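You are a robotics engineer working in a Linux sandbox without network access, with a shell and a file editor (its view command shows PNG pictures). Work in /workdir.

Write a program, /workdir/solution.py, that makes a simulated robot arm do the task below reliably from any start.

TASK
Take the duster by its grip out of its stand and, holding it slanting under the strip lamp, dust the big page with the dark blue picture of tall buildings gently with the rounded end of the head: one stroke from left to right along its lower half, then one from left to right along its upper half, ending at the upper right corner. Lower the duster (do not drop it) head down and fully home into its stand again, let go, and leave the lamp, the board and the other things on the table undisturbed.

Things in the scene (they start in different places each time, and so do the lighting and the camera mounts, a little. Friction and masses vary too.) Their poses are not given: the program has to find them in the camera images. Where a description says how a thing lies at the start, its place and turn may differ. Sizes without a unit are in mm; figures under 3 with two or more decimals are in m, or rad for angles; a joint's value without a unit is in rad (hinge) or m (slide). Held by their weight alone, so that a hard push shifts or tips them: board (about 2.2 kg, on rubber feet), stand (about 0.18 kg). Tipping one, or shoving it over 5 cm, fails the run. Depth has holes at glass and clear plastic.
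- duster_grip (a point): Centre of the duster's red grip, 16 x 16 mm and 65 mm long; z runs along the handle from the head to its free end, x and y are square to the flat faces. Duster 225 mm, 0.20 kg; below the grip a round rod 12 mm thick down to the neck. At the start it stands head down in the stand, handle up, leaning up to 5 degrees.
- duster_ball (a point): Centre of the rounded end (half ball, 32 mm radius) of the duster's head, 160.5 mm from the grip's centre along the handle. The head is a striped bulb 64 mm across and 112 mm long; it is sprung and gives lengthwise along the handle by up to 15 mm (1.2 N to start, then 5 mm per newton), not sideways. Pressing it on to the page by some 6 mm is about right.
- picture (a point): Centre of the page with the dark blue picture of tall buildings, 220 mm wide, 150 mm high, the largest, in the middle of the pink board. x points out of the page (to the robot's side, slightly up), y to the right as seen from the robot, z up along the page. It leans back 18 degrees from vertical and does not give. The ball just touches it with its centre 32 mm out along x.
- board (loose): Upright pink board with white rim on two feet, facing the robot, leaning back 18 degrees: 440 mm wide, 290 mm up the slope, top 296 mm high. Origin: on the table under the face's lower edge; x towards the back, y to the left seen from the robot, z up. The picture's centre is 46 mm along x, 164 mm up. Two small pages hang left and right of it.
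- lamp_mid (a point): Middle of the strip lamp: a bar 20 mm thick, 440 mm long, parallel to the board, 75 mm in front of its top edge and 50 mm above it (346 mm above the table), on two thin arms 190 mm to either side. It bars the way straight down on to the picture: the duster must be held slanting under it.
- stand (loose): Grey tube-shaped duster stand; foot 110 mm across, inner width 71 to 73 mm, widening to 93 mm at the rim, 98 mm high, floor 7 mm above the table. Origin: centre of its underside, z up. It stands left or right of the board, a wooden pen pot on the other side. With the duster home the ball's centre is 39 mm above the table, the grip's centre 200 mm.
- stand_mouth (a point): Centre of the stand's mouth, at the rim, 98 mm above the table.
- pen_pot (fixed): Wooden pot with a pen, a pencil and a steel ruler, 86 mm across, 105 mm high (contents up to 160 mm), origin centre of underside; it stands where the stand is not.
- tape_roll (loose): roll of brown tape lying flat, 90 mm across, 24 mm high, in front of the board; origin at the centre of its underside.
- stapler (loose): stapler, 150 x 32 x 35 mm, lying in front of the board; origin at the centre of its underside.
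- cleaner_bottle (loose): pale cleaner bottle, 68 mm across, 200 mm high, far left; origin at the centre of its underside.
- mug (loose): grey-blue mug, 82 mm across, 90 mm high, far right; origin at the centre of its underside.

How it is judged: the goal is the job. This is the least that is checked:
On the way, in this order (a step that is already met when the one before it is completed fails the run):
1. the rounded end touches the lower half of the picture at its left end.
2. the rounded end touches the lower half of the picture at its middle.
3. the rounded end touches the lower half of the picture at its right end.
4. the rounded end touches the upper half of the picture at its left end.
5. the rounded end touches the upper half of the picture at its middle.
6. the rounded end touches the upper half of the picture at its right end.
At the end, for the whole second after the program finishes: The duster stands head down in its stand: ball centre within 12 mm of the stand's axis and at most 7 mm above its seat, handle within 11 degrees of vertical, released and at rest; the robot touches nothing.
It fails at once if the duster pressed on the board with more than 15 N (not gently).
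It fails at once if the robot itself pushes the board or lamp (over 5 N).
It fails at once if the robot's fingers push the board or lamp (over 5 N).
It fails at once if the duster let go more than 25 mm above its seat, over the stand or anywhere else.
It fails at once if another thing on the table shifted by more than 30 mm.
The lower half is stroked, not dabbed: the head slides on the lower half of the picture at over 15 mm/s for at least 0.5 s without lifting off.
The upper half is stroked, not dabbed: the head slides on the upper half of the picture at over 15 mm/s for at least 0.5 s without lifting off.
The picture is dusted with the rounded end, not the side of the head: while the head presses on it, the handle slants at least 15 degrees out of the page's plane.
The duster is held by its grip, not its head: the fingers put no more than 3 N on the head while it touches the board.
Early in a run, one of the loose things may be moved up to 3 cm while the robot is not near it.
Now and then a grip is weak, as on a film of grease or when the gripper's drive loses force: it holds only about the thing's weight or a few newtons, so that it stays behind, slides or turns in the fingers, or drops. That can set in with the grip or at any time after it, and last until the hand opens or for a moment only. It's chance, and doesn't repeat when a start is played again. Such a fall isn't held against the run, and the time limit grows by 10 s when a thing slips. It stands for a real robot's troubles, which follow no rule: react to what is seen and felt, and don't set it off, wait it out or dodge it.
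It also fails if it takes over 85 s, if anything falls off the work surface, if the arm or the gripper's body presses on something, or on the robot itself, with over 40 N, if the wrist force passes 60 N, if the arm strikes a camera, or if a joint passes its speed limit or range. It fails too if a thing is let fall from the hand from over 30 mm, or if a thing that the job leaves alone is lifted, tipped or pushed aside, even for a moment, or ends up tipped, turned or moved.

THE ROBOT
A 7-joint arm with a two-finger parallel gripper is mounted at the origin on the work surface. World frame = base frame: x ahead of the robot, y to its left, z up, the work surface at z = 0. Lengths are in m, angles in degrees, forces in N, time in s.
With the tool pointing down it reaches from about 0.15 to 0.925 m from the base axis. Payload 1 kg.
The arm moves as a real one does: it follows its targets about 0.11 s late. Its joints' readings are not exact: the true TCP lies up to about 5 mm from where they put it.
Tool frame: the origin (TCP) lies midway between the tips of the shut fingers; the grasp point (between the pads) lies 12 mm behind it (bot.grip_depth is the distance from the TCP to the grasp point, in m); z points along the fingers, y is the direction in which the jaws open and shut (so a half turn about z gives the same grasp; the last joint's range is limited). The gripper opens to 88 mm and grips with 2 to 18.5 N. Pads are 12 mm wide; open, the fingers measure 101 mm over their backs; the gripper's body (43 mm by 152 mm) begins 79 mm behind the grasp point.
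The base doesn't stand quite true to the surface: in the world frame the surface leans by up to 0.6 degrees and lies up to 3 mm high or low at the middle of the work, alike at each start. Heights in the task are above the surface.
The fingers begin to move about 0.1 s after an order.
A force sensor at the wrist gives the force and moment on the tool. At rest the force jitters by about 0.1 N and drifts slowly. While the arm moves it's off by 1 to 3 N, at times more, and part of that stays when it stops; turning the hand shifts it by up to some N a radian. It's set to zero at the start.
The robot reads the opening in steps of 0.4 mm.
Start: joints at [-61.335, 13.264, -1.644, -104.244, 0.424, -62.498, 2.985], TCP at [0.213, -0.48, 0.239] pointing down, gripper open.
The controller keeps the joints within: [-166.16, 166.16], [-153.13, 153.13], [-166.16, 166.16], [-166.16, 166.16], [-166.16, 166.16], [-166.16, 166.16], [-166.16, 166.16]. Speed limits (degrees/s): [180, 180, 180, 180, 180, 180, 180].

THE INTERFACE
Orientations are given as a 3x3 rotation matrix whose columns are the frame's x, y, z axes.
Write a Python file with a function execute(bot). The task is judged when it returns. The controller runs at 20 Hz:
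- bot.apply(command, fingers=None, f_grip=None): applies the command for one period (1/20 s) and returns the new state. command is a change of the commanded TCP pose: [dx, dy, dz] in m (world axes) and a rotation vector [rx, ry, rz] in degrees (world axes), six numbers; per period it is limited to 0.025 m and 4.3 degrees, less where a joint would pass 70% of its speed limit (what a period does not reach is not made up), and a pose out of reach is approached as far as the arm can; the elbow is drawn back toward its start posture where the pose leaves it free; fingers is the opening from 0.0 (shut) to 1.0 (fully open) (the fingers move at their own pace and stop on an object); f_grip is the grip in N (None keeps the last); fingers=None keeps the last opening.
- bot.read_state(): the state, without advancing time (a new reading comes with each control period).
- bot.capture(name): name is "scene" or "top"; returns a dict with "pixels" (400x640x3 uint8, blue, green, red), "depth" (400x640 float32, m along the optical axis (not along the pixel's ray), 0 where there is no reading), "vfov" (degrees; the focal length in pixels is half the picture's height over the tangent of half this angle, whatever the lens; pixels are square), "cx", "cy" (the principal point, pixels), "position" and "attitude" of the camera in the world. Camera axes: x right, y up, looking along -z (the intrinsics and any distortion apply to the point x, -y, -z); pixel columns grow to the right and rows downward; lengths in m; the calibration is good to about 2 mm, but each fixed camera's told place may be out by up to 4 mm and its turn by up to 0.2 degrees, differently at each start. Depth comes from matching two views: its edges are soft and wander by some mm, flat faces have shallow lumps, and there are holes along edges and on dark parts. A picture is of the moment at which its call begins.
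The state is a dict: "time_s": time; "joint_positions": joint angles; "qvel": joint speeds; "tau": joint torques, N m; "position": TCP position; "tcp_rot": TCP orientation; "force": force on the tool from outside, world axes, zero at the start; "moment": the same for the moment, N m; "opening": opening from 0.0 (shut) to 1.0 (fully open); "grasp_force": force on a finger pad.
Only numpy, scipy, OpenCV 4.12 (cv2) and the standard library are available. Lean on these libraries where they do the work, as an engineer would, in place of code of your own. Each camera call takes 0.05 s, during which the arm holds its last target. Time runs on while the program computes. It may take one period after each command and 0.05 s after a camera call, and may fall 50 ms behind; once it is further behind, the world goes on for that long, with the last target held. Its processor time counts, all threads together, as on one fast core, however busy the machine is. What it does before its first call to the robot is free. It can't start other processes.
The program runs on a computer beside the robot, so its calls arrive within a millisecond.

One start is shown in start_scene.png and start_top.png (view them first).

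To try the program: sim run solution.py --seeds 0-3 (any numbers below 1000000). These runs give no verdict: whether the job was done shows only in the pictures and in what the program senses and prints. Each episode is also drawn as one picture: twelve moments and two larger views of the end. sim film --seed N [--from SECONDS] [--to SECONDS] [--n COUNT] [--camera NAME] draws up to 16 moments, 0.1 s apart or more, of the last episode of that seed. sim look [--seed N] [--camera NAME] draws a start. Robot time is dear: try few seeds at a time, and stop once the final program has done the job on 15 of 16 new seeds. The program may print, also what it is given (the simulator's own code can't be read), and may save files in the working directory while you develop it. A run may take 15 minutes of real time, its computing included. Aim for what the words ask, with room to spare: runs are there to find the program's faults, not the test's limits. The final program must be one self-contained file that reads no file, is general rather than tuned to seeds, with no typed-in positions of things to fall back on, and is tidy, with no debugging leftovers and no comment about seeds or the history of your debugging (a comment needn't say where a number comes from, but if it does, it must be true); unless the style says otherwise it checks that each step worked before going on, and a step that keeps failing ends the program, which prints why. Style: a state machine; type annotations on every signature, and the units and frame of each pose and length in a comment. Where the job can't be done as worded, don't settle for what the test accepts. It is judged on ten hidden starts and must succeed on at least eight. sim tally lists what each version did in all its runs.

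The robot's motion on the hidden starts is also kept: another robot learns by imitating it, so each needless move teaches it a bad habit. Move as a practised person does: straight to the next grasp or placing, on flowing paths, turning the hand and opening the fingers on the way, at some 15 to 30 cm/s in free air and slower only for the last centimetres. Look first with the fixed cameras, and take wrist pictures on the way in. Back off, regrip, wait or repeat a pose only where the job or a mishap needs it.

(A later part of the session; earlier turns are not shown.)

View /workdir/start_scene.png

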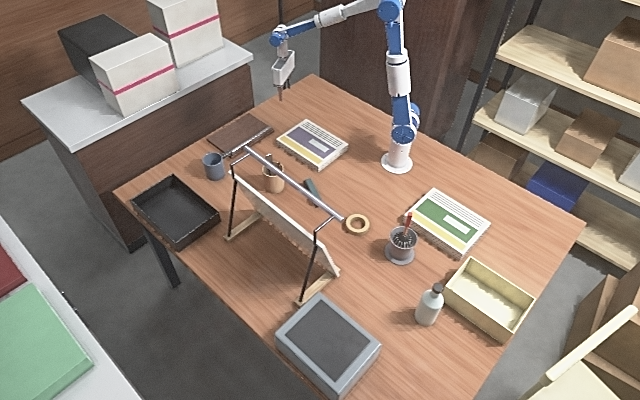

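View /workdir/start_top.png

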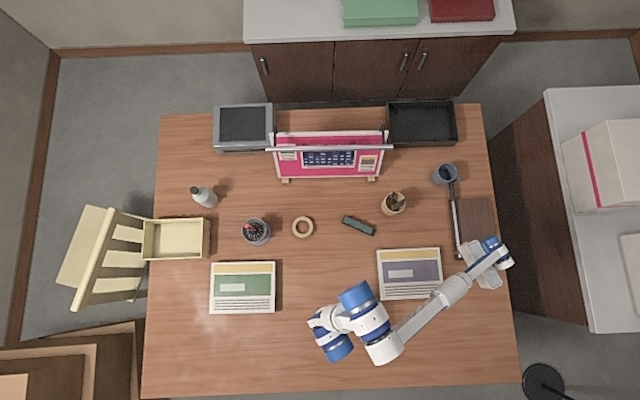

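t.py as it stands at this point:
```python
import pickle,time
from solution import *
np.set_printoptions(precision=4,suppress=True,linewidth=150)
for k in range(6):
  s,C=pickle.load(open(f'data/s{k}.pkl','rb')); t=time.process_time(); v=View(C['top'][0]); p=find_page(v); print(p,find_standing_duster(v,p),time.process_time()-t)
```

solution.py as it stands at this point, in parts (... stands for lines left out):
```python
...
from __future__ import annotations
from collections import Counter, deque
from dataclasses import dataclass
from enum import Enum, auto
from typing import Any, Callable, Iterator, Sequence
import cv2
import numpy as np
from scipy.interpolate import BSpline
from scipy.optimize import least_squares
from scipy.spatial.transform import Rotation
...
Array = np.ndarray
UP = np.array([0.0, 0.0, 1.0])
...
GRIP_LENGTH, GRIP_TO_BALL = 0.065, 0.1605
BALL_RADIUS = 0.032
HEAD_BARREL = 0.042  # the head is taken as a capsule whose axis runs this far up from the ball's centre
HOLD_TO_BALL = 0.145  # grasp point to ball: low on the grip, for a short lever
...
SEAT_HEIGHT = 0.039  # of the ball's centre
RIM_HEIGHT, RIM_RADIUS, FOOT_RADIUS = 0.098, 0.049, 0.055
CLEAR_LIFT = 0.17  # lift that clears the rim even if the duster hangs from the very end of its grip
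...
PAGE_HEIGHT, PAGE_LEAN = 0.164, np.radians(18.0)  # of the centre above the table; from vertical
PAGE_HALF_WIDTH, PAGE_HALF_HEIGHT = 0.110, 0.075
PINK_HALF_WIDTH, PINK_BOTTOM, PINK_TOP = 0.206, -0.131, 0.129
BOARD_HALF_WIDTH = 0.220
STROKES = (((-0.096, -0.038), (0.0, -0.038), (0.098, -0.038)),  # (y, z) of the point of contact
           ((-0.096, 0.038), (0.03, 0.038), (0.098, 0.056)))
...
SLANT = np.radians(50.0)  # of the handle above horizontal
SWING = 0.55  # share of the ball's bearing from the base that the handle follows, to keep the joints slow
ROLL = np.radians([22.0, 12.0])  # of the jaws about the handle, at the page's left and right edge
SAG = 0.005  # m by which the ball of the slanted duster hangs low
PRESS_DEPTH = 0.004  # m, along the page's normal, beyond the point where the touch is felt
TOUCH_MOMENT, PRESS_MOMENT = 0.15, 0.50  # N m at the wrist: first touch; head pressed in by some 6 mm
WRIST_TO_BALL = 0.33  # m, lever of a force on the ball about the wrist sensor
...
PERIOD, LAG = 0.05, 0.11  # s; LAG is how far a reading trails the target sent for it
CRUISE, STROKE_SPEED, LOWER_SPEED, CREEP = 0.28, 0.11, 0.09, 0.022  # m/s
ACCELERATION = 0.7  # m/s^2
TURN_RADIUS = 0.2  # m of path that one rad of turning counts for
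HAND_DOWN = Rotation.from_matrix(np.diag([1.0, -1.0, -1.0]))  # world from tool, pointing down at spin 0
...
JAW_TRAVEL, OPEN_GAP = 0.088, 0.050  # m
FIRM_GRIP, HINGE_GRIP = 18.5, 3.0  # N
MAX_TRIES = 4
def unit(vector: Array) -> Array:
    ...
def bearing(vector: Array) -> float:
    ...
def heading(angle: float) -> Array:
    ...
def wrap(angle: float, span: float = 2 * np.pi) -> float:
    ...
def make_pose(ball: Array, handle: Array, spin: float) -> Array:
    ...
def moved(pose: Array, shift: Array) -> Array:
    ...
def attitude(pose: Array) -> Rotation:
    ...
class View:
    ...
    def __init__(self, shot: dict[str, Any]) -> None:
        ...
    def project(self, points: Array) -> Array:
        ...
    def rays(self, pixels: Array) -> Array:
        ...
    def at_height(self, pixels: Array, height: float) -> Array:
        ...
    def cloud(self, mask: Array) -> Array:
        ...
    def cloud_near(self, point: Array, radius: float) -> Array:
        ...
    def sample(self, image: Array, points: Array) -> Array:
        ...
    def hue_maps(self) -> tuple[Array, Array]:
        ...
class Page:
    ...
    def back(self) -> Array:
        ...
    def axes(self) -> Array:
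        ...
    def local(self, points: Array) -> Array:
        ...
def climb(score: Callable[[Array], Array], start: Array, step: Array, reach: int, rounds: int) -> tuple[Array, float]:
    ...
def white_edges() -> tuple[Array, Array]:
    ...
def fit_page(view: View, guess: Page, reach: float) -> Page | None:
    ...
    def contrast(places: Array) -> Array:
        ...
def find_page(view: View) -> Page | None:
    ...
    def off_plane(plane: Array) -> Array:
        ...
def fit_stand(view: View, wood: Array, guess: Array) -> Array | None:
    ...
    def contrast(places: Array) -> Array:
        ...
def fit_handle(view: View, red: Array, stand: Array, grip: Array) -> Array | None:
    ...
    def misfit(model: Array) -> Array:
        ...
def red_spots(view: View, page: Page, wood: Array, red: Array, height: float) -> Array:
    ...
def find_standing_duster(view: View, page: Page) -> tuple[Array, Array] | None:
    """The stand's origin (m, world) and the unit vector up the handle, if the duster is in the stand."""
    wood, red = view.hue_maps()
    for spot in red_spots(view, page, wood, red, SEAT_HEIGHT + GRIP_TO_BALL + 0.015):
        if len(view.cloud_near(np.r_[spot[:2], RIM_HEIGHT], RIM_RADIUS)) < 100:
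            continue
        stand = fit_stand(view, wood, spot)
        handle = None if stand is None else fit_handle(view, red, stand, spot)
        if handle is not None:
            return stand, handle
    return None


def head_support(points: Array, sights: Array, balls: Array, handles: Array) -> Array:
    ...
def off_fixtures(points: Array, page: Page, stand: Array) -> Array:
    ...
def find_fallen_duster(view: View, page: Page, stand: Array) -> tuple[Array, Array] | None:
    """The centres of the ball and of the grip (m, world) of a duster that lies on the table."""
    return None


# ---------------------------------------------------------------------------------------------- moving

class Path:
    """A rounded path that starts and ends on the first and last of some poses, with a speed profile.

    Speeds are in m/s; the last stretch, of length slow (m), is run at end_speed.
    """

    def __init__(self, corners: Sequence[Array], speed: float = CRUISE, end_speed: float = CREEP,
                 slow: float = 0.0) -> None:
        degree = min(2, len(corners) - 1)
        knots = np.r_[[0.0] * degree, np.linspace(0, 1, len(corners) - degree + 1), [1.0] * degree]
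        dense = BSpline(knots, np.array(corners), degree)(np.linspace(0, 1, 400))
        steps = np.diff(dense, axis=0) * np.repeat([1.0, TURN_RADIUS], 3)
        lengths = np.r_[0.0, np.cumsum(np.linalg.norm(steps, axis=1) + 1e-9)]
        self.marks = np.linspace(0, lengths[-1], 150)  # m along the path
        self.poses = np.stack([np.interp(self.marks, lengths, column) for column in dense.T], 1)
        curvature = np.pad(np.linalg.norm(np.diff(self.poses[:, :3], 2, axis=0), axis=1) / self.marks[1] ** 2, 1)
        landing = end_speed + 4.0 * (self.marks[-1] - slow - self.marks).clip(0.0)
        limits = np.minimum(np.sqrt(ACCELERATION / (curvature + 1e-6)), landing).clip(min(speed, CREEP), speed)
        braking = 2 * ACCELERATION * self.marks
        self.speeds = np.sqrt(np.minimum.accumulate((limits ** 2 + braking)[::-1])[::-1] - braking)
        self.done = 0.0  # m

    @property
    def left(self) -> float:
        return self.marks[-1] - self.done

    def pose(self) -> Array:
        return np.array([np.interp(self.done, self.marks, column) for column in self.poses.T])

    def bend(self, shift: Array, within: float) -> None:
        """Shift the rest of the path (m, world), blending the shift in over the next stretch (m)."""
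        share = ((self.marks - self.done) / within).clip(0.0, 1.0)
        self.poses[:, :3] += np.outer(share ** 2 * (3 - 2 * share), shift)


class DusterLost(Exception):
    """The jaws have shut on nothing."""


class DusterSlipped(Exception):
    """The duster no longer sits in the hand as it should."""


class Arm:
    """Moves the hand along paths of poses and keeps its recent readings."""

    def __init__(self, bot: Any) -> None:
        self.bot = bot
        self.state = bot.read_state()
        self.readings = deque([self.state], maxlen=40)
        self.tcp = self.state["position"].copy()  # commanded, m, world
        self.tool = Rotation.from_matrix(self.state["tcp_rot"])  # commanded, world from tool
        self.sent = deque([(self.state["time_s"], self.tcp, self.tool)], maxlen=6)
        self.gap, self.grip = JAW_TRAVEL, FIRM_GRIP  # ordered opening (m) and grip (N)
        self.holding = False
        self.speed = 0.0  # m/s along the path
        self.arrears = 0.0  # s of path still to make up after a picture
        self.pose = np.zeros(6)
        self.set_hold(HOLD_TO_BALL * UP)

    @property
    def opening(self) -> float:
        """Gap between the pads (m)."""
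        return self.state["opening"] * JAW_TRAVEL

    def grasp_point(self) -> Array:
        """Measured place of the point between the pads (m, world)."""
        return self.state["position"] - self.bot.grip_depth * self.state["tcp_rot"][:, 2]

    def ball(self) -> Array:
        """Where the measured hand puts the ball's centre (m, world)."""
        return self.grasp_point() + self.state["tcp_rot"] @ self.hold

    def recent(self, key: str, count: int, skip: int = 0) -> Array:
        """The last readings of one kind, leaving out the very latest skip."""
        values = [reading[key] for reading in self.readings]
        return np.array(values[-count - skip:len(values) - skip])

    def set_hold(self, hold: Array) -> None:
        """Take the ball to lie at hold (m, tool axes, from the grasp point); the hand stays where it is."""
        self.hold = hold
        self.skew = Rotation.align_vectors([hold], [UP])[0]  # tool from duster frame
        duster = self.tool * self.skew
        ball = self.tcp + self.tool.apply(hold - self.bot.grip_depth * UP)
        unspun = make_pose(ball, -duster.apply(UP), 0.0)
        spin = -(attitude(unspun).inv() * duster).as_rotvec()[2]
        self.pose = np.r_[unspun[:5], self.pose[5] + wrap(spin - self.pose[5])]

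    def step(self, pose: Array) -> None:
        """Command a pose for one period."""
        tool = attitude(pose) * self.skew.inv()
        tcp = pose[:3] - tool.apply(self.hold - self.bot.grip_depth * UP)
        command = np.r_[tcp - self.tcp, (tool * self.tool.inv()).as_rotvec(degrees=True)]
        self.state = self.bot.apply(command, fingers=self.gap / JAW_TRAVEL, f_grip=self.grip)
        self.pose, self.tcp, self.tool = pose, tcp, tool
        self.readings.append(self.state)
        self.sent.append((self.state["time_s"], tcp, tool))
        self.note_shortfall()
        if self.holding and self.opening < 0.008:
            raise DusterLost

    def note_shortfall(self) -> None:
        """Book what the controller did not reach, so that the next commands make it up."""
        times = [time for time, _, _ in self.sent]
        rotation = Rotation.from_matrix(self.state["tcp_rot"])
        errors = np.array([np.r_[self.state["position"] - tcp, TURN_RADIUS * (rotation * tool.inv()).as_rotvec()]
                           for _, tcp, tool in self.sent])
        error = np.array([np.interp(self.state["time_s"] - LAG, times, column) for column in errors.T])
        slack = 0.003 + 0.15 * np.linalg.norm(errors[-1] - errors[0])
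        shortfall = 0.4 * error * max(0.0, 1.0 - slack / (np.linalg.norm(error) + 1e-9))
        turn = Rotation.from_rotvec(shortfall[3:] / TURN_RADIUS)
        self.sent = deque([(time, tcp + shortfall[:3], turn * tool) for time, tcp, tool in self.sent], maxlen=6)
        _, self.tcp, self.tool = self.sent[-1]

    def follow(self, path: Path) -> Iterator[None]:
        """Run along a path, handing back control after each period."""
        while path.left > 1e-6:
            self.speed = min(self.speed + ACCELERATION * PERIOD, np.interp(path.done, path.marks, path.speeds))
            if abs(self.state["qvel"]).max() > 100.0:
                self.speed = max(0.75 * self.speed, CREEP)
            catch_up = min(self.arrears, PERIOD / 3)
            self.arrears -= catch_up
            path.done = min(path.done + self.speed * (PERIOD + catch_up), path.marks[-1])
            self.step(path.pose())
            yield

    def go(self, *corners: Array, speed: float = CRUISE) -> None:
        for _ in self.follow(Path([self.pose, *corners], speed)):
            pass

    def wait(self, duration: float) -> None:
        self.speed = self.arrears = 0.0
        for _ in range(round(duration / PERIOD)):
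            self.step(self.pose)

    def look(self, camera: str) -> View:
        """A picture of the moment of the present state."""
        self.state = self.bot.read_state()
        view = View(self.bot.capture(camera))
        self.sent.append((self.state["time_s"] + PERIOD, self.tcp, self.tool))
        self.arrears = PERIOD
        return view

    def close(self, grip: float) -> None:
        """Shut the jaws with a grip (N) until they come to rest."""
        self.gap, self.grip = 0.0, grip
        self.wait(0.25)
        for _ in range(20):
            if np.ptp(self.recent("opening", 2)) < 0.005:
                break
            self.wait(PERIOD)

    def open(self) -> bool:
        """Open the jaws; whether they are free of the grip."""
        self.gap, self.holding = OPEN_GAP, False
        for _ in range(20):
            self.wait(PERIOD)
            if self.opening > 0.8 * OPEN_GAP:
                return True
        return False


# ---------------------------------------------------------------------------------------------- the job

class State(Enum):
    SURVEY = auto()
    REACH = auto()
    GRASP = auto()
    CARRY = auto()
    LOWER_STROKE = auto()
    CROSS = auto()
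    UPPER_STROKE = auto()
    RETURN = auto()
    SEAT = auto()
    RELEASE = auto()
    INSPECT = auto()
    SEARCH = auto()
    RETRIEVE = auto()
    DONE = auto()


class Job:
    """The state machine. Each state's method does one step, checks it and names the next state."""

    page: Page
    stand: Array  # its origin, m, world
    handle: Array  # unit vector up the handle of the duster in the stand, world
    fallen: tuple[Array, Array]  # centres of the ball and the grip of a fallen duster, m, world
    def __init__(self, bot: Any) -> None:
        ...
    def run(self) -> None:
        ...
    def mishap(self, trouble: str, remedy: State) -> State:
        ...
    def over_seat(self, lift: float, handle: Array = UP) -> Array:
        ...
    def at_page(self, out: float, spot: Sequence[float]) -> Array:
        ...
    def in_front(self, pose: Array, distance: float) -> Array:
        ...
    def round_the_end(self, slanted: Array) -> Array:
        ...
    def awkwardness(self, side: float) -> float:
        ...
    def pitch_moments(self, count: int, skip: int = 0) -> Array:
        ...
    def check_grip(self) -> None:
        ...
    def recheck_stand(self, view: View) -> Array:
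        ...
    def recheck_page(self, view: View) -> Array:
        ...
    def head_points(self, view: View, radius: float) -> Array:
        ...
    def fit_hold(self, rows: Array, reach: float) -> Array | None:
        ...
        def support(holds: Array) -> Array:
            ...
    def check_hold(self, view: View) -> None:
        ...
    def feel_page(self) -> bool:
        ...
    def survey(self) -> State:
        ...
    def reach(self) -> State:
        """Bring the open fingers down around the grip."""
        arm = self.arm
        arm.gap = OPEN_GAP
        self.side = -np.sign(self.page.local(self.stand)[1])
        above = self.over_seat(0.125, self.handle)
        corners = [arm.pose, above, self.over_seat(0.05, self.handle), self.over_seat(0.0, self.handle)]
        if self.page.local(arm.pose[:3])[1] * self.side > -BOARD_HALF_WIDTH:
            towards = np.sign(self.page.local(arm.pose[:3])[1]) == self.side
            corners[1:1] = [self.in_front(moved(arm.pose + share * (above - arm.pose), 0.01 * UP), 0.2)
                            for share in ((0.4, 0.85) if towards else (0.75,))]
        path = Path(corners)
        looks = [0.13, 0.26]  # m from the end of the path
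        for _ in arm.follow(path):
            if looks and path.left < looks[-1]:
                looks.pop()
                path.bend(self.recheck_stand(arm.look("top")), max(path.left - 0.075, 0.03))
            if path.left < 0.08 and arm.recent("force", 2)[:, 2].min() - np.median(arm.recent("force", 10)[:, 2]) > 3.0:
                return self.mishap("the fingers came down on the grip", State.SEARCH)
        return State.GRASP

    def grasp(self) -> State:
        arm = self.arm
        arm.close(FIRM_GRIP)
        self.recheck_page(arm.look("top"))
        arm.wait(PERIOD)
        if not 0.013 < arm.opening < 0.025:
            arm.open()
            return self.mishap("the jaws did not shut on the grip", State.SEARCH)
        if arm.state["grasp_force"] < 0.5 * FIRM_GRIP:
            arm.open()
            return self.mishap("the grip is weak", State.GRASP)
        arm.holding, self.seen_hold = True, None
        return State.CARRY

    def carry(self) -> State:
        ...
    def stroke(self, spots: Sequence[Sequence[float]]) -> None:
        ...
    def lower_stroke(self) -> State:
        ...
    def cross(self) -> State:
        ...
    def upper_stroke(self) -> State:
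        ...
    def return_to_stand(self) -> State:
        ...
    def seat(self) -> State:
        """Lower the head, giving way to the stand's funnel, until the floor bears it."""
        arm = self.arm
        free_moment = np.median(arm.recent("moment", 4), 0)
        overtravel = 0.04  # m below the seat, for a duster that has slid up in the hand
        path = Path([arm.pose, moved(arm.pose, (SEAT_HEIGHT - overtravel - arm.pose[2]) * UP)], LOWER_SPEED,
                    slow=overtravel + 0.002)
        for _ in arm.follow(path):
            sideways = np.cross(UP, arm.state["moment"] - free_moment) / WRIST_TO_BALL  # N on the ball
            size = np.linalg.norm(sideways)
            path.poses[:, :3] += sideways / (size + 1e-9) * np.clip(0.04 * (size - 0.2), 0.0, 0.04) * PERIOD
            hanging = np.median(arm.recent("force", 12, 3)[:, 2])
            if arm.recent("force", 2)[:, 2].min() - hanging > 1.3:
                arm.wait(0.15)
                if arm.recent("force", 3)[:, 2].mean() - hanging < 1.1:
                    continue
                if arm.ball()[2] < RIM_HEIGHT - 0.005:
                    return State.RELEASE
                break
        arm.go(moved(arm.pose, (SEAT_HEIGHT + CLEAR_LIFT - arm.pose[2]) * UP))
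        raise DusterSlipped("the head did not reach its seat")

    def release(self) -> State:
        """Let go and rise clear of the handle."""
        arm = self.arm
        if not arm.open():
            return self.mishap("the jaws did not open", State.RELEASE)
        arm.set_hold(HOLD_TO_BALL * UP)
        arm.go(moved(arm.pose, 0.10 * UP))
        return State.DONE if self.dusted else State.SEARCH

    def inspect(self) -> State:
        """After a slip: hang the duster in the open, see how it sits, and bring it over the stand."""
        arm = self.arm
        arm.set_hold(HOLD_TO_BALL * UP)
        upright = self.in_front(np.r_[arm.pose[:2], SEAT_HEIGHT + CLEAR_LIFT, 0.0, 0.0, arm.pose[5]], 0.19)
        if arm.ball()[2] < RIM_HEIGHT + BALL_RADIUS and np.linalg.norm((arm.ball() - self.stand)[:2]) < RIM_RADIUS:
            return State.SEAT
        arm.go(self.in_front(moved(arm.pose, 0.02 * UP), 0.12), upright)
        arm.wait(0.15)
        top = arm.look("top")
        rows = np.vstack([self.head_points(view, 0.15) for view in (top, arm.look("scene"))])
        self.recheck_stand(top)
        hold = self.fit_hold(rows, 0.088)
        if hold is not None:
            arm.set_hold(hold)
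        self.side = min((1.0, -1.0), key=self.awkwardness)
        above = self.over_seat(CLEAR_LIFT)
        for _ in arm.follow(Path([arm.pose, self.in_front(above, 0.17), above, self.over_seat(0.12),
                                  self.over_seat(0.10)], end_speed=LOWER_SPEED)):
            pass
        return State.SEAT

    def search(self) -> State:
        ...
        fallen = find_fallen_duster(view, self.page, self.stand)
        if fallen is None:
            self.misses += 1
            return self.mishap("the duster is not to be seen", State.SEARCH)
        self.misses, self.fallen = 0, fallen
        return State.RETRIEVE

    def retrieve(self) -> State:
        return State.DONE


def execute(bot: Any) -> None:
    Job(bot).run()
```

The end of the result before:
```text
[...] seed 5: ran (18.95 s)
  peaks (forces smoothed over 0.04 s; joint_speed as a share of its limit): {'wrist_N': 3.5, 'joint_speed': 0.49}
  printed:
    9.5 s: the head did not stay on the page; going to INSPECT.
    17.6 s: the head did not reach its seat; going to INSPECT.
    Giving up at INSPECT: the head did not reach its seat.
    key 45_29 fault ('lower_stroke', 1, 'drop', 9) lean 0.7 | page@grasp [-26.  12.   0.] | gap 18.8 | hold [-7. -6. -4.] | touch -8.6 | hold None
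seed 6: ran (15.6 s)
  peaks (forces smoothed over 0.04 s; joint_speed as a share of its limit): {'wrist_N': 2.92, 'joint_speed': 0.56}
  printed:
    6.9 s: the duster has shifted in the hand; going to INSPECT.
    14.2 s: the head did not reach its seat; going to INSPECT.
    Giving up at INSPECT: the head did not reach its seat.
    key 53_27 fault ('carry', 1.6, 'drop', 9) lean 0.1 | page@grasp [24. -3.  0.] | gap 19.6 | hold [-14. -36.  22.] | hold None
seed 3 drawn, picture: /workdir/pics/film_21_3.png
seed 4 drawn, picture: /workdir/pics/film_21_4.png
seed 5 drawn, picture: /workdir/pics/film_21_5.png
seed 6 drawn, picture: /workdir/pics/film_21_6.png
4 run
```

```bash
cd /workdir; cat > t.py <<'E'
import pickle
from solution import *
rows=[]
for n in ('45_-39','45_-30','45_29','53_27'):
  log,pics,c,yaw,st=pickle.load(open(f'data/r_{n}.pkl','rb')); v=View(pics[-2][3]); vs=View(pics[-1][3])
  z=np.zeros(v.depth.shape); z[v.depth>0]=v.cloud(v.depth>0)[:,2]; h=cv2.applyColorMap(np.clip((z+.01)/.12*255,0,255).astype('u1'),cv2.COLORMAP_TURBO)
  r=np.dstack([v.hue_maps()[1]*300+30]*3)
  rows.append(cv2.resize(np.hstack([x[150:290,240:430].clip(0,255).astype('u1') for x in(v.bgr,h,r)]+[vs.bgr[140:280,230:420].astype('u1')]),None,fx=2.4,fy=2.4,interpolation=cv2.INTER_CUBIC))
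cv2.imwrite('d.png',np.vstack(rows))
E
python3 t.py; mkdir -p data/fall; cp data/r_{45_-39,45_-30,45_29,53_27}.pkl data/fall
```

View /workdir/d.png

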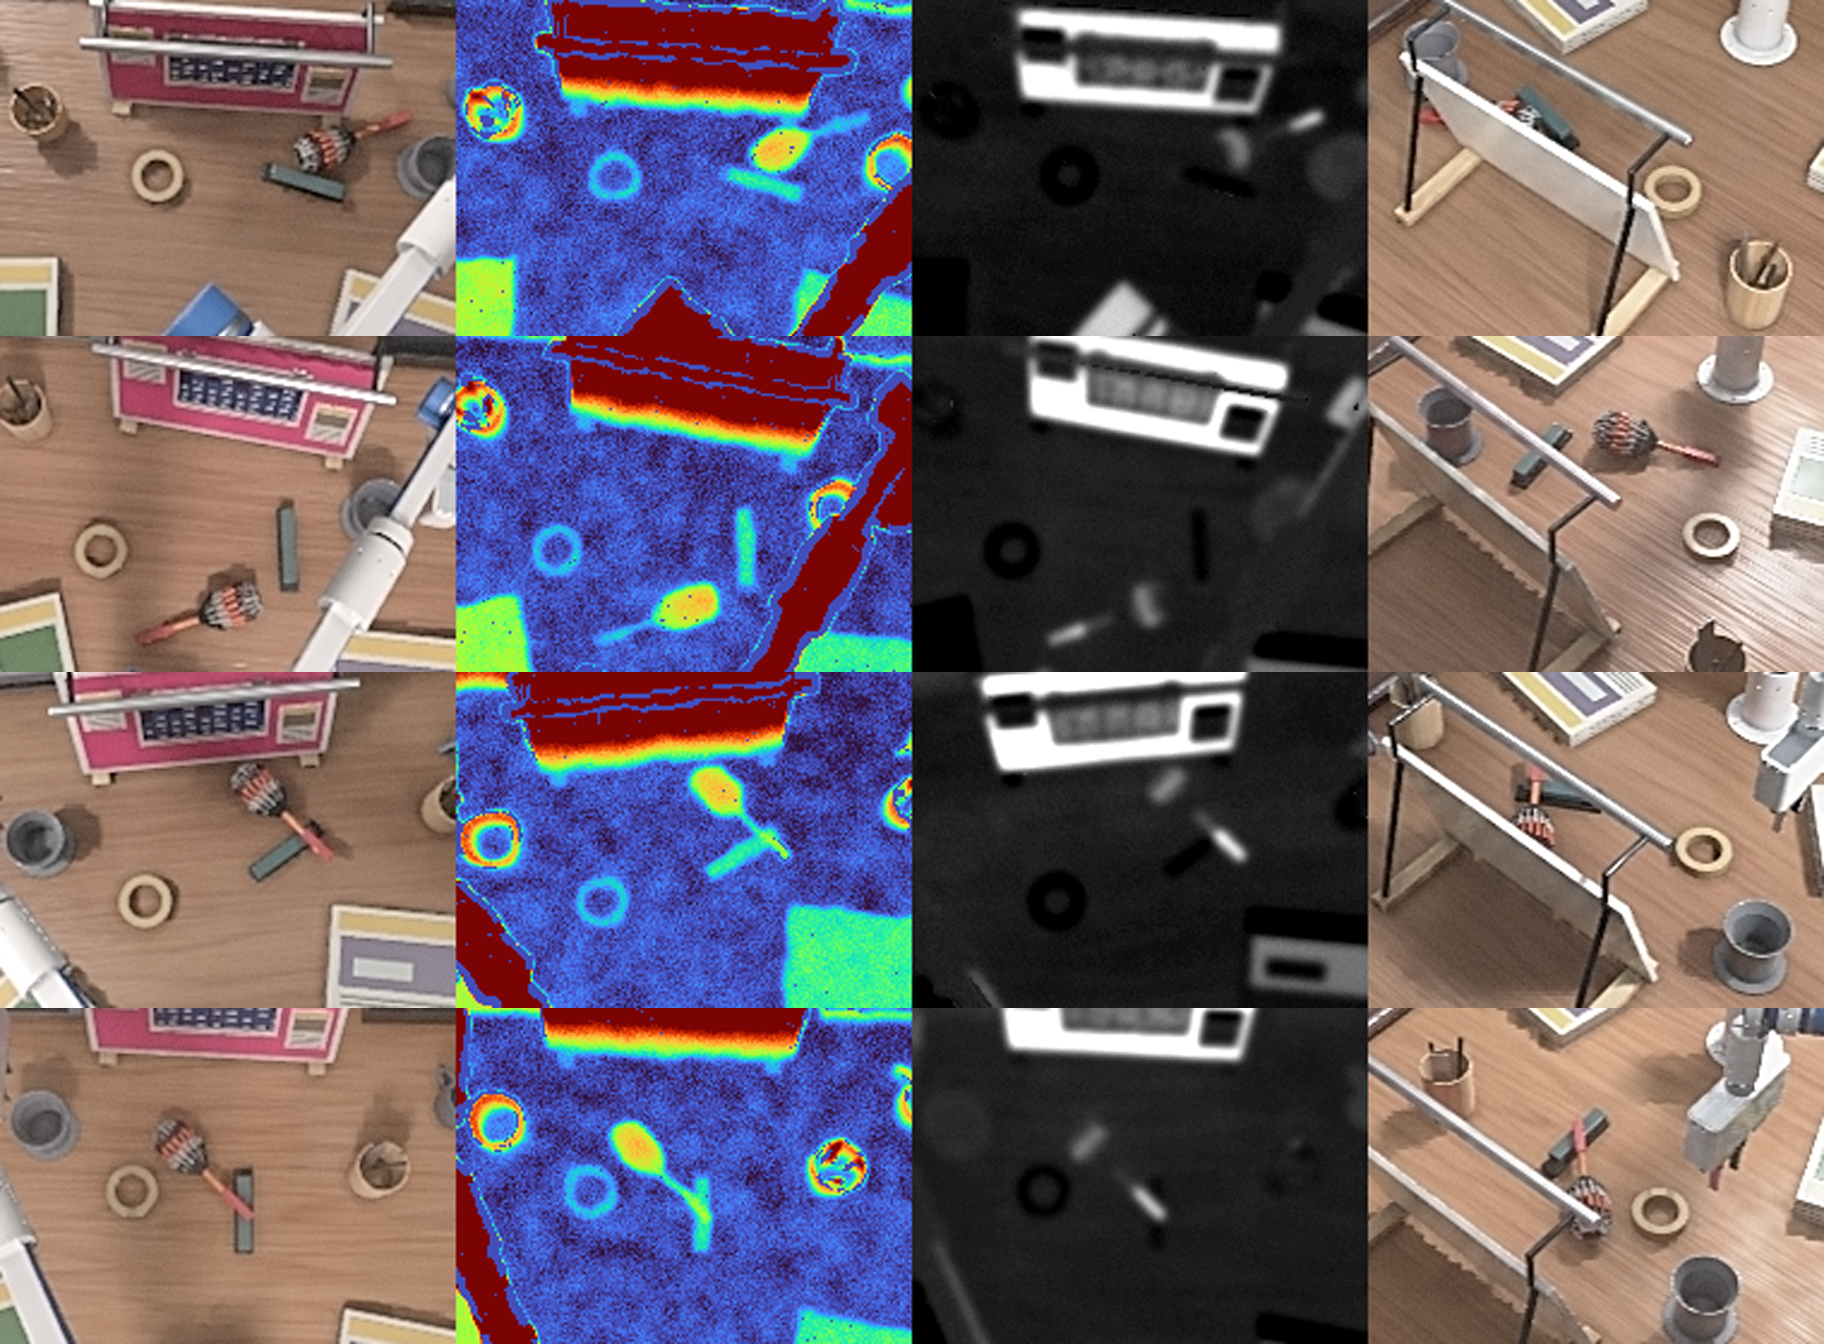

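```bash
cd /workdir; python3 - <<'E'
s=open('solution.py').read()
def rep(a,b):
    global s
    assert s.count(a)==1,a
    s=s.replace(a,b)
rep('''    """The centres of the ball and of the grip (m, world) of a duster that lies on the table."""
    return None
''','''    """The ball's centre and the best place to hold the grip (m, world), if the duster lies on the table."""
    wood, red = view.hue_maps()
    for spot in red_spots(view, page, wood, red, BALL_RADIUS)[:6]:
        pixels = view.project(spot).round() + np.mgrid[-12:13, -12:13].reshape(2, -1).T
        weights = (view.sample(red, view.at_height(pixels, 0.0)[None])[0] - 0.2).clip(0.0)
        beneath = view.cloud_near(spot, 0.06)
        beneath = beneath[np.linalg.norm(view.project(beneath) - view.project(spot), axis=1) < 2.5]
        if len(beneath) < 5 or weights.sum() <= 0.0:
            continue
        grip = view.at_height(weights @ pixels / weights.sum(), max(0.012, np.percentile(beneath[:, 2], 70) - 0.006))
        points = off_fixtures(view.cloud_near(grip, GRIP_TO_BALL + 0.05), page, stand)
        points = points[np.linalg.norm(points - grip, axis=1) > 0.07]
        sights = unit(view.origin - points)

        def balls(places: Array) -> Array:
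            """Ball centres from their bearing (rad) and distance (m) from the grip, and their height (m)."""
            return np.c_[grip[:2] + places[:, 1:2] * np.c_[np.cos(places[:, 0]), np.sin(places[:, 0])], places[:, 2]]

        def support(places: Array) -> Array:
            return head_support(points, sights, balls(places), unit(grip - balls(places)))

        ring = np.array([(angle, GRIP_TO_BALL, height) for angle in np.arange(0, 2 * np.pi, 0.08)
                         for height in (0.034, 0.046, 0.06)])
        place, score = climb(support, ring[support(ring).argmax()], np.array([0.03, 0.005, 0.005]), 2, 3)
        if score > 100:
            ball = balls(place[None])[0]
            return ball, clearest_hold(view, ball, grip)
    return None


def clearest_hold(view: View, ball: Array, grip: Array) -> Array:
    """The point along a lying grip (m, world) with least in the way of a finger on either side."""
    handle = unit(grip - ball)
    across = unit(np.cross(UP, handle))
    points = view.cloud_near(grip, 0.08)

    def hindrance(offset: float) -> float:
        local = points - (grip + offset * handle)
        under_fingers = (abs(local @ handle) < 0.01) & (abs(abs(local @ across) - 0.024) < 0.007)
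        rise = np.percentile(local[under_fingers, 2], 85) if under_fingers.any() else 0.0
        return max(rise, 0.0) + 0.1 * offset

    return grip + min((-0.016, -0.004, 0.008, 0.02), key=hindrance) * handle
''')
rep('''    def retrieve(self) -> State:
        return State.DONE
''','''    def retrieve(self) -> State:
        """Pick the fallen duster up across its grip, then ease the grip until it hangs head down."""
        arm, (ball, grip) = self.arm, self.fallen
        behind = (grip - self.page.centre) @ self.page.back
        lean = np.clip((behind + 0.17) / 0.3, 0.0, 0.5)  # rad, to keep the wrist in front of the lamp
        wrist = UP * np.cos(lean) - self.page.back * np.sin(lean)
        spin = bearing(grip) + wrap(bearing(ball - grip) - bearing(grip), np.pi)
        target = np.r_[grip[:2], max(grip[2], arm.bot.grip_depth + 0.002)]
        low = make_pose(target - HOLD_TO_BALL * wrist, wrist, spin)
        arm.gap = 0.038
        high = np.r_[self.in_front(low, 0.1)[:2], arm.pose[2], low[3:]]
        path = Path([arm.pose, high, moved(low, 0.1 * wrist), low], slow=0.015)
        for _ in arm.follow(path):
            if path.left < 0.15 and np.linalg.norm(arm.state["force"] - np.median(arm.recent("force", 10, 2), 0)) > 4.0:
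                arm.go(moved(arm.pose, (0.003 + LAG * arm.speed) * wrist))
                break
        arm.close(FIRM_GRIP)
        if not 0.011 < arm.opening < 0.025:
            arm.open()
            return self.mishap("the jaws did not shut on the fallen duster", State.SEARCH)
        arm.holding = True
        room = 0.2 + max(0.0, (ball - grip) @ self.page.back - 0.06)  # m, for the head as it swings
        clear = self.in_front(np.r_[grip[0], np.clip(grip[1], -0.2, 0.2), SEAT_HEIGHT + CLEAR_LIFT, 0.0, 0.0, spin], room)
        arm.go(moved(arm.pose, 0.1 * wrist), np.r_[clear[:2], 0.1, clear[3:]], clear, speed=0.2)
        for arm.grip in np.geomspace(FIRM_GRIP, HINGE_GRIP, 30):
            arm.wait(PERIOD)
        arm.wait(0.4)
        arm.close(FIRM_GRIP)
        return State.INSPECT
''')
rep("fallen: tuple[Array, Array]  # centres of the ball and the grip of a fallen duster, m, world","fallen: tuple[Array, Array]  # of a fallen duster: the ball's centre and where to hold it, m, world")
rep('''                if arm.ball()[2] < RIM_HEIGHT - 0.005:
''','''                if arm.ball()[2] < RIM_HEIGHT - 0.005 and np.linalg.norm((arm.ball() - self.stand)[:2]) < 0.025:
''')
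rep('''        return State.DONE if self.dusted else State.SEARCH

    def inspect''','''        return State.DONE if self.dusted and self.seen_hold is not None else State.SEARCH

    def inspect''')
rep('''        arm = self.arm
        arm.set_hold(HOLD_TO_BALL * UP)
        upright =''','''        arm, self.seen_hold = self.arm, None
        arm.set_hold(HOLD_TO_BALL * UP)
        upright =''')
rep('''        arm.go(self.in_front(moved(arm.pose, 0.02 * UP), 0.12), upright)
''','''        if not np.allclose(arm.pose, upright, atol=0.005):
            arm.go(self.in_front(moved(arm.pose, 0.02 * UP), 0.12), upright)
''')
open('solution.py','w').write(s)
E
cat > t.py <<'E'
import pickle,time
from solution import *
np.set_printoptions(precision=3,suppress=True,linewidth=150)
rows=[]
for n in ('45_-39','45_-30','45_29','53_27'):
  log,pics,c,yaw,st=pickle.load(open(f'data/fall/r_{n}.pkl','rb')); v=View(pics[-2][3]); pg=Page(c,yaw)
  t=time.process_time(); print(find_standing_duster(v,pg)); r=find_fallen_duster(v,pg,st); print(r,time.process_time()-t, find_fallen_duster(View(pics[0][3]),pg,st))
  im=cv2.resize(v.bgr[150:290,240:430].astype('u1'),None,fx=4,fy=4,interpolation=cv2.INTER_CUBIC)
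  for p in r: cv2.circle(im,((v.project(p)-[240,150]+.5)*4).astype(int).tolist(),3,(0,255,0),-1)
  rows.append(im)
  if n=='45_-30':
    for l in log:
      if 4.5<l['time_s']<5.3: print(l['time_s'],l['moment']@l['tcp_rot'],l['tcp_rot'][2,2].round(2))
cv2.imwrite('d.png',np.vstack([np.hstack(rows[:2]),np.hstack(rows[2:])]))
E
python3 t.py
```

View /workdir/d.png

```text
None
(array([ 0.458, -0.182,  0.039]), array([ 0.527, -0.316,  0.015])) 0.042981626000000106 None
(array([ 0.274, -0.055,  0.   ]), array([-0.158, -0.039,  0.987]))
(array([ 0.275, -0.08 ,  0.038]), array([0.219, 0.048, 0.02 ])) 0.092880042 None
4.55 [-0.36   0.078  0.002] -0.9
4.6 [-0.368  0.103 -0.01 ] -0.89
4.65 [-0.371  0.097 -0.001] -0.88
4.7 [-0.406  0.099 -0.009] -0.87
4.75 [-0.412  0.114 -0.01 ] -0.86
4.8 [-0.439  0.132  0.01 ] -0.85
4.85 [-0.443  0.125 -0.   ] -0.84
4.9 [-0.429  0.138 -0.002] -0.83
4.95 [-0.273  0.069 -0.004] -0.82
5.0 [-0.279  0.051 -0.009] -0.81
5.05 [-0.216  0.033 -0.007] -0.8
5.1 [-0.213  0.005 -0.008] -0.79
5.15 [-0.253 -0.018 -0.016] -0.78
5.2 [-0.205  0.037  0.006] -0.79
5.25 [-0.226  0.075 -0.001] -0.79
None
(array([ 0.524, -0.094,  0.034]), array([ 0.415, -0.184,  0.042])) 0.061719735999999914 None
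None
(array([0.505, 0.042, 0.034]), array([ 0.406, -0.061,  0.04 ])) 0.04908828300000012 None
```

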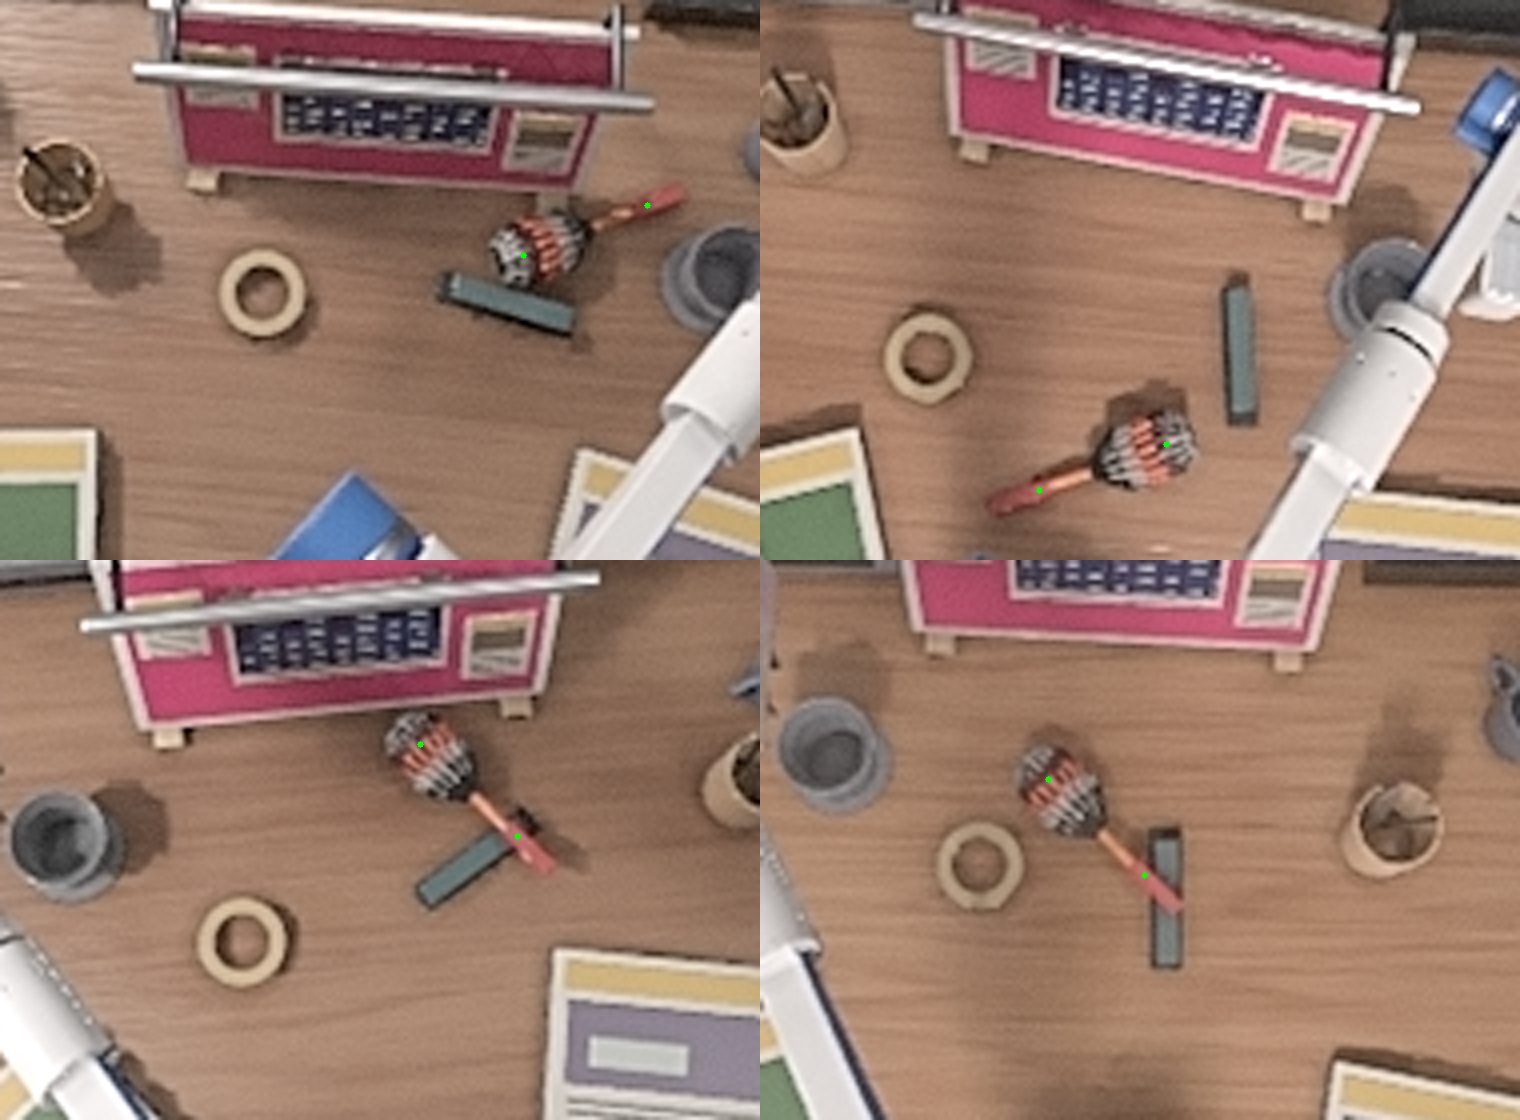

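```bash
cd /workdir; cat > t.py <<'E'
import pickle
from solution import *
np.set_printoptions(precision=3,suppress=True,linewidth=150)
for n in ('45_-39','45_29','53_27'):
  log=pickle.load(open(f'data/fall/r_{n}.pkl','rb'))[0]
  i=max(i for i,l in enumerate(log) if l['grasp_force']>10)
  for l in log[i-3:i+9]+[l for l in log if l['tag']=='carry'][-12:-10]:
    z=l['tcp_rot'][:,2]; a=np.cross(UP,z); print(n,l['tag'],round(l['time_s'],2),round(l['moment']@a/(a@a),3),l['force'],round(np.linalg.norm(a),2))
E
python3 t.py
```

```text
45_-39 upper_stroke 11.65 1.669 [-2.272 -0.105 -1.743] 0.64
45_-39 upper_stroke 11.7 1.7 [-3.147  0.551 -1.337] 0.64
45_-39 upper_stroke 11.75 1.684 [-2.431  0.566 -2.226] 0.64
45_-39 upper_stroke 11.8 1.684 [-3.54   0.754 -2.148] 0.64
45_-39 upper_stroke 11.85 0.448 [ 0.454  0.112 -1.832] 0.65
45_-39 upper_stroke 11.9 0.408 [ 0.52  -0.211 -0.114] 0.65
45_-39 inspect 11.95 0.296 [ 0.963  0.106 -0.416] 0.65
45_-39 inspect 12.0 0.285 [ 0.555 -0.342 -0.331] 0.65
45_-39 inspect 12.05 0.305 [ 0.238 -0.672 -0.48 ] 0.64
45_-39 inspect 12.1 0.273 [ 0.276 -0.612  0.161] 0.64
45_-39 inspect 12.15 0.295 [ 0.384 -0.574  0.026] 0.64
45_-39 inspect 12.2 0.31 [-0.269 -0.612  0.036] 0.64
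45_-39 carry 5.8 0.82 [ 0.014 -0.54  -2.728] 0.64
45_-39 carry 5.85 0.795 [-0.231 -0.491 -2.376] 0.64
45_29 lower_stroke 9.25 1.734 [-3.919 -0.719 -1.284] 0.64
45_29 lower_stroke 9.3 1.734 [-3.914 -0.817 -1.388] 0.64
45_29 lower_stroke 9.35 1.739 [-2.946  0.134 -1.219] 0.64
45_29 lower_stroke 9.4 1.711 [-3.482 -0.035 -2.422] 0.64
45_29 lower_stroke 9.45 0.582 [-1.241 -1.013 -1.771] 0.64
45_29 lower_stroke 9.5 0.492 [-1.141 -1.993 -1.2  ] 0.64
45_29 inspect 9.55 0.405 [-0.53  -1.728 -0.953] 0.65
45_29 inspect 9.6 0.374 [-0.305 -2.27   0.351] 0.65
45_29 inspect 9.65 0.32 [ 0.387 -1.23   0.105] 0.65
45_29 inspect 9.7 0.345 [ 0.258 -1.261 -0.005] 0.64
45_29 inspect 9.75 0.365 [ 0.277 -2.217 -0.568] 0.64
45_29 inspect 9.8 0.389 [-0.329 -2.572 -0.837] 0.64
45_29 carry 7.7 0.942 [-0.729 -2.249 -2.869] 0.64
45_29 carry 7.75 0.959 [-0.833 -1.473 -2.969] 0.64
53_27 carry 6.65 0.911 [-2.881 -1.647 -3.298] 0.48
53_27 carry 6.7 0.915 [-1.606 -0.471 -3.528] 0.51
53_27 carry 6.75 0.936 [-1.266 -0.283 -3.209] 0.54
53_27 carry 6.8 0.912 [-0.69  -1.264 -1.054] 0.56
53_27 carry 6.85 0.588 [-1.555 -1.139 -0.493] 0.59
53_27 carry 6.9 0.54 [-1.625 -3.19  -1.203] 0.61
53_27 inspect 7.0 0.366 [-1.819 -2.193 -0.673] 0.63
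53_27 inspect 7.05 0.378 [-1.599 -1.397 -0.35 ] 0.63
53_27 inspect 7.1 0.416 [-2.115 -1.141 -0.791] 0.63
53_27 inspect 7.15 0.44 [-1.543 -1.943 -0.8  ] 0.62
53_27 inspect 7.2 0.392 [-0.814 -1.758 -1.199] 0.6
53_27 inspect 7.25 0.402 [-1.671 -1.443 -1.541] 0.58
53_27 carry 6.35 0.995 [-2.203 -0.384 -1.555] 0.29
53_27 carry 6.4 0.987 [-2.371 -0.65  -2.243] 0.33
```

```bash
cd /workdir; python3 - <<'E'
s=open('solution.py').read()
def rep(a,b):
    global s
    assert s.count(a)==1,a
    s=s.replace(a,b)
rep('''        if len(view.cloud_near(np.r_[spot[:2], RIM_HEIGHT], RIM_RADIUS)) < 100:
            continue
''','''        if len(view.cloud_near(np.r_[spot[:2], RIM_HEIGHT + 0.02], 0.04)) < 60:  # no head at the stand's height
            continue
''')
open('solution.py','w').write(s)
E
cat > t.py <<'E'
import pickle
from solution import *
for k in range(6):
  v=View(pickle.load(open(f'data/s{k}.pkl','rb'))[1]['top'][0]); p=find_page(v); w,r=v.hue_maps(); print([len(v.cloud_near(np.r_[s[:2],.118],.04)) for s in red_spots(v,p,w,r,.2145)])
for n in ('45_-39','45_-30','45_29','53_27'):
  v=View(pickle.load(open(f'data/fall/r_{n}.pkl','rb'))[1][-2][3]); p=find_page(v); w,r=v.hue_maps(); print([len(v.cloud_near(np.r_[s[:2],.118],.04)) for s in red_spots(v,p,w,r,.2145)])
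E
python3 t.py
python3 mk.py "{'45_29':('lower_stroke',1,'drop',.2),'53_27':('carry',1.6,'drop',.2),'45_-39':('upper_stroke',1.5,'drop',.2),'45_-30':('carry',2.0,'drop',.2)}";  sim run dev.py --seeds 3-6
```

```text
[156]
[155]
[146]
[157]
[138]
[139]
[0, 0]
[0, 0, 0]
[0, 0, 1]
[0, 0]
seed 3: ran (45.3 s)
  peaks (forces smoothed over 0.04 s; joint_speed as a share of its limit): {'wrist_N': 39.55, 'joint_speed': 0.35}
  printed:
    11.9 s: the head did not stay on the page; going to INSPECT.
    12.2 s: the duster is not in the hand; going to SEARCH.
    18.6 s: the jaws did not shut on the fallen duster; going to SEARCH.
    25.9 s: the jaws did not shut on the fallen duster; going to SEARCH.
    33.2 s: the jaws did not shut on the fallen duster; going to SEARCH.
    40.5 s: the jaws did not shut on the fallen duster; going to SEARCH.
    Giving up at RETRIEVE: the jaws did not shut on the fallen duster.
    key 45_-39 fault ('upper_stroke', 1.5, 'drop', 0.2) lean 0.7 | page@grasp [21. -8.  0.] | gap 20.7 | hold [6. 4. 0.] | touch -4.5 | hold [7. 3. 1.] | touch -5.1 | STAND@search [-4. -9.  0.]
seed 4: ran (43.85 s)
  peaks (forces smoothed over 0.04 s; joint_speed as a share of its limit): {'wrist_N': 3.55, 'joint_speed': 0.57}
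  printed:
    5.0 s: the grip has gone weak; going to INSPECT.
    5.3 s: the duster is not in the hand; going to SEARCH.
    The page is dusted and the duster is back in its stand.
    key 45_-30 fault ('carry', 2.0, 'drop', 0.2) lean 0.4 | page@grasp [18. -8.  0.] | gap 17.7 | hold [-7. 10. -4.] | seat [3.2 0.  1.3] | gap 15.8 | hold [ 6.  7. -1.] | touch -8.5 | hold [ 7. 10.  0.] | touch -9.2 | hold [ 6. 10.  1.] | seat [ 0.3 -1.  -2.8]
seed 5: ran (46.9 s)
  peaks (forces smoothed over 0.04 s; joint_speed as a share of its limit): {'wrist_N': 16.53, 'joint_speed': 0.31}
  printed:
    9.5 s: the head did not stay on the page; going to INSPECT.
    9.8 s: the duster is not in the hand; going to SEARCH.
    The page is dusted and the duster is back in its stand.
    key 45_29 fault ('lower_stroke', 1, 'drop', 0.2) lean 0.7 | page@grasp [-26.  12.   0.] | gap 18.8 | hold [-7. -6. -4.] | touch -8.6 | hold [14. 10. 10.] | seat [ 3.9 -3.5 -6.2] | gap 15.8 | hold [-4. -7. -3.] | touch -7.5 | hold [-4. -7. -3.] | touch -7.3 | hold [ 0. -4.  1.] | seat [ 0.6 -0.2 -1.8]
seed 6: ran (43.3 s)
  peaks (forces smoothed over 0.04 s; joint_speed as a share of its limit): {'wrist_N': 19.44, 'joint_speed': 0.4}
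  printed:
    6.9 s: the duster has shifted in the hand; going to INSPECT.
    7.2 s: the duster is not in the hand; going to SEARCH.
    The page is dusted and the duster is back in its stand.
    key 53_27 fault ('carry', 1.6, 'drop', 0.2) lean 0.1 | page@grasp [24. -3.  0.] | gap 19.6 | hold [-14. -36.  22.] | hold [30.  0. 11.] | seat [ 1.6  1.5 -2.7] | gap 16.9 | hold [-15.  -6.   4.] | touch -6.5 | hold [-15.  -4.  -3.] | touch -6.2 | hold [-11.  -6.   6.] | seat [2.1 4.6 1.6]
seed 3 drawn, picture: /workdir/pics/film_25_3.png
seed 4 drawn, picture: /workdir/pics/film_25_4.png
seed 5 drawn, picture: /workdir/pics/film_25_5.png
seed 6 drawn, picture: /workdir/pics/film_25_6.png
4 run
```

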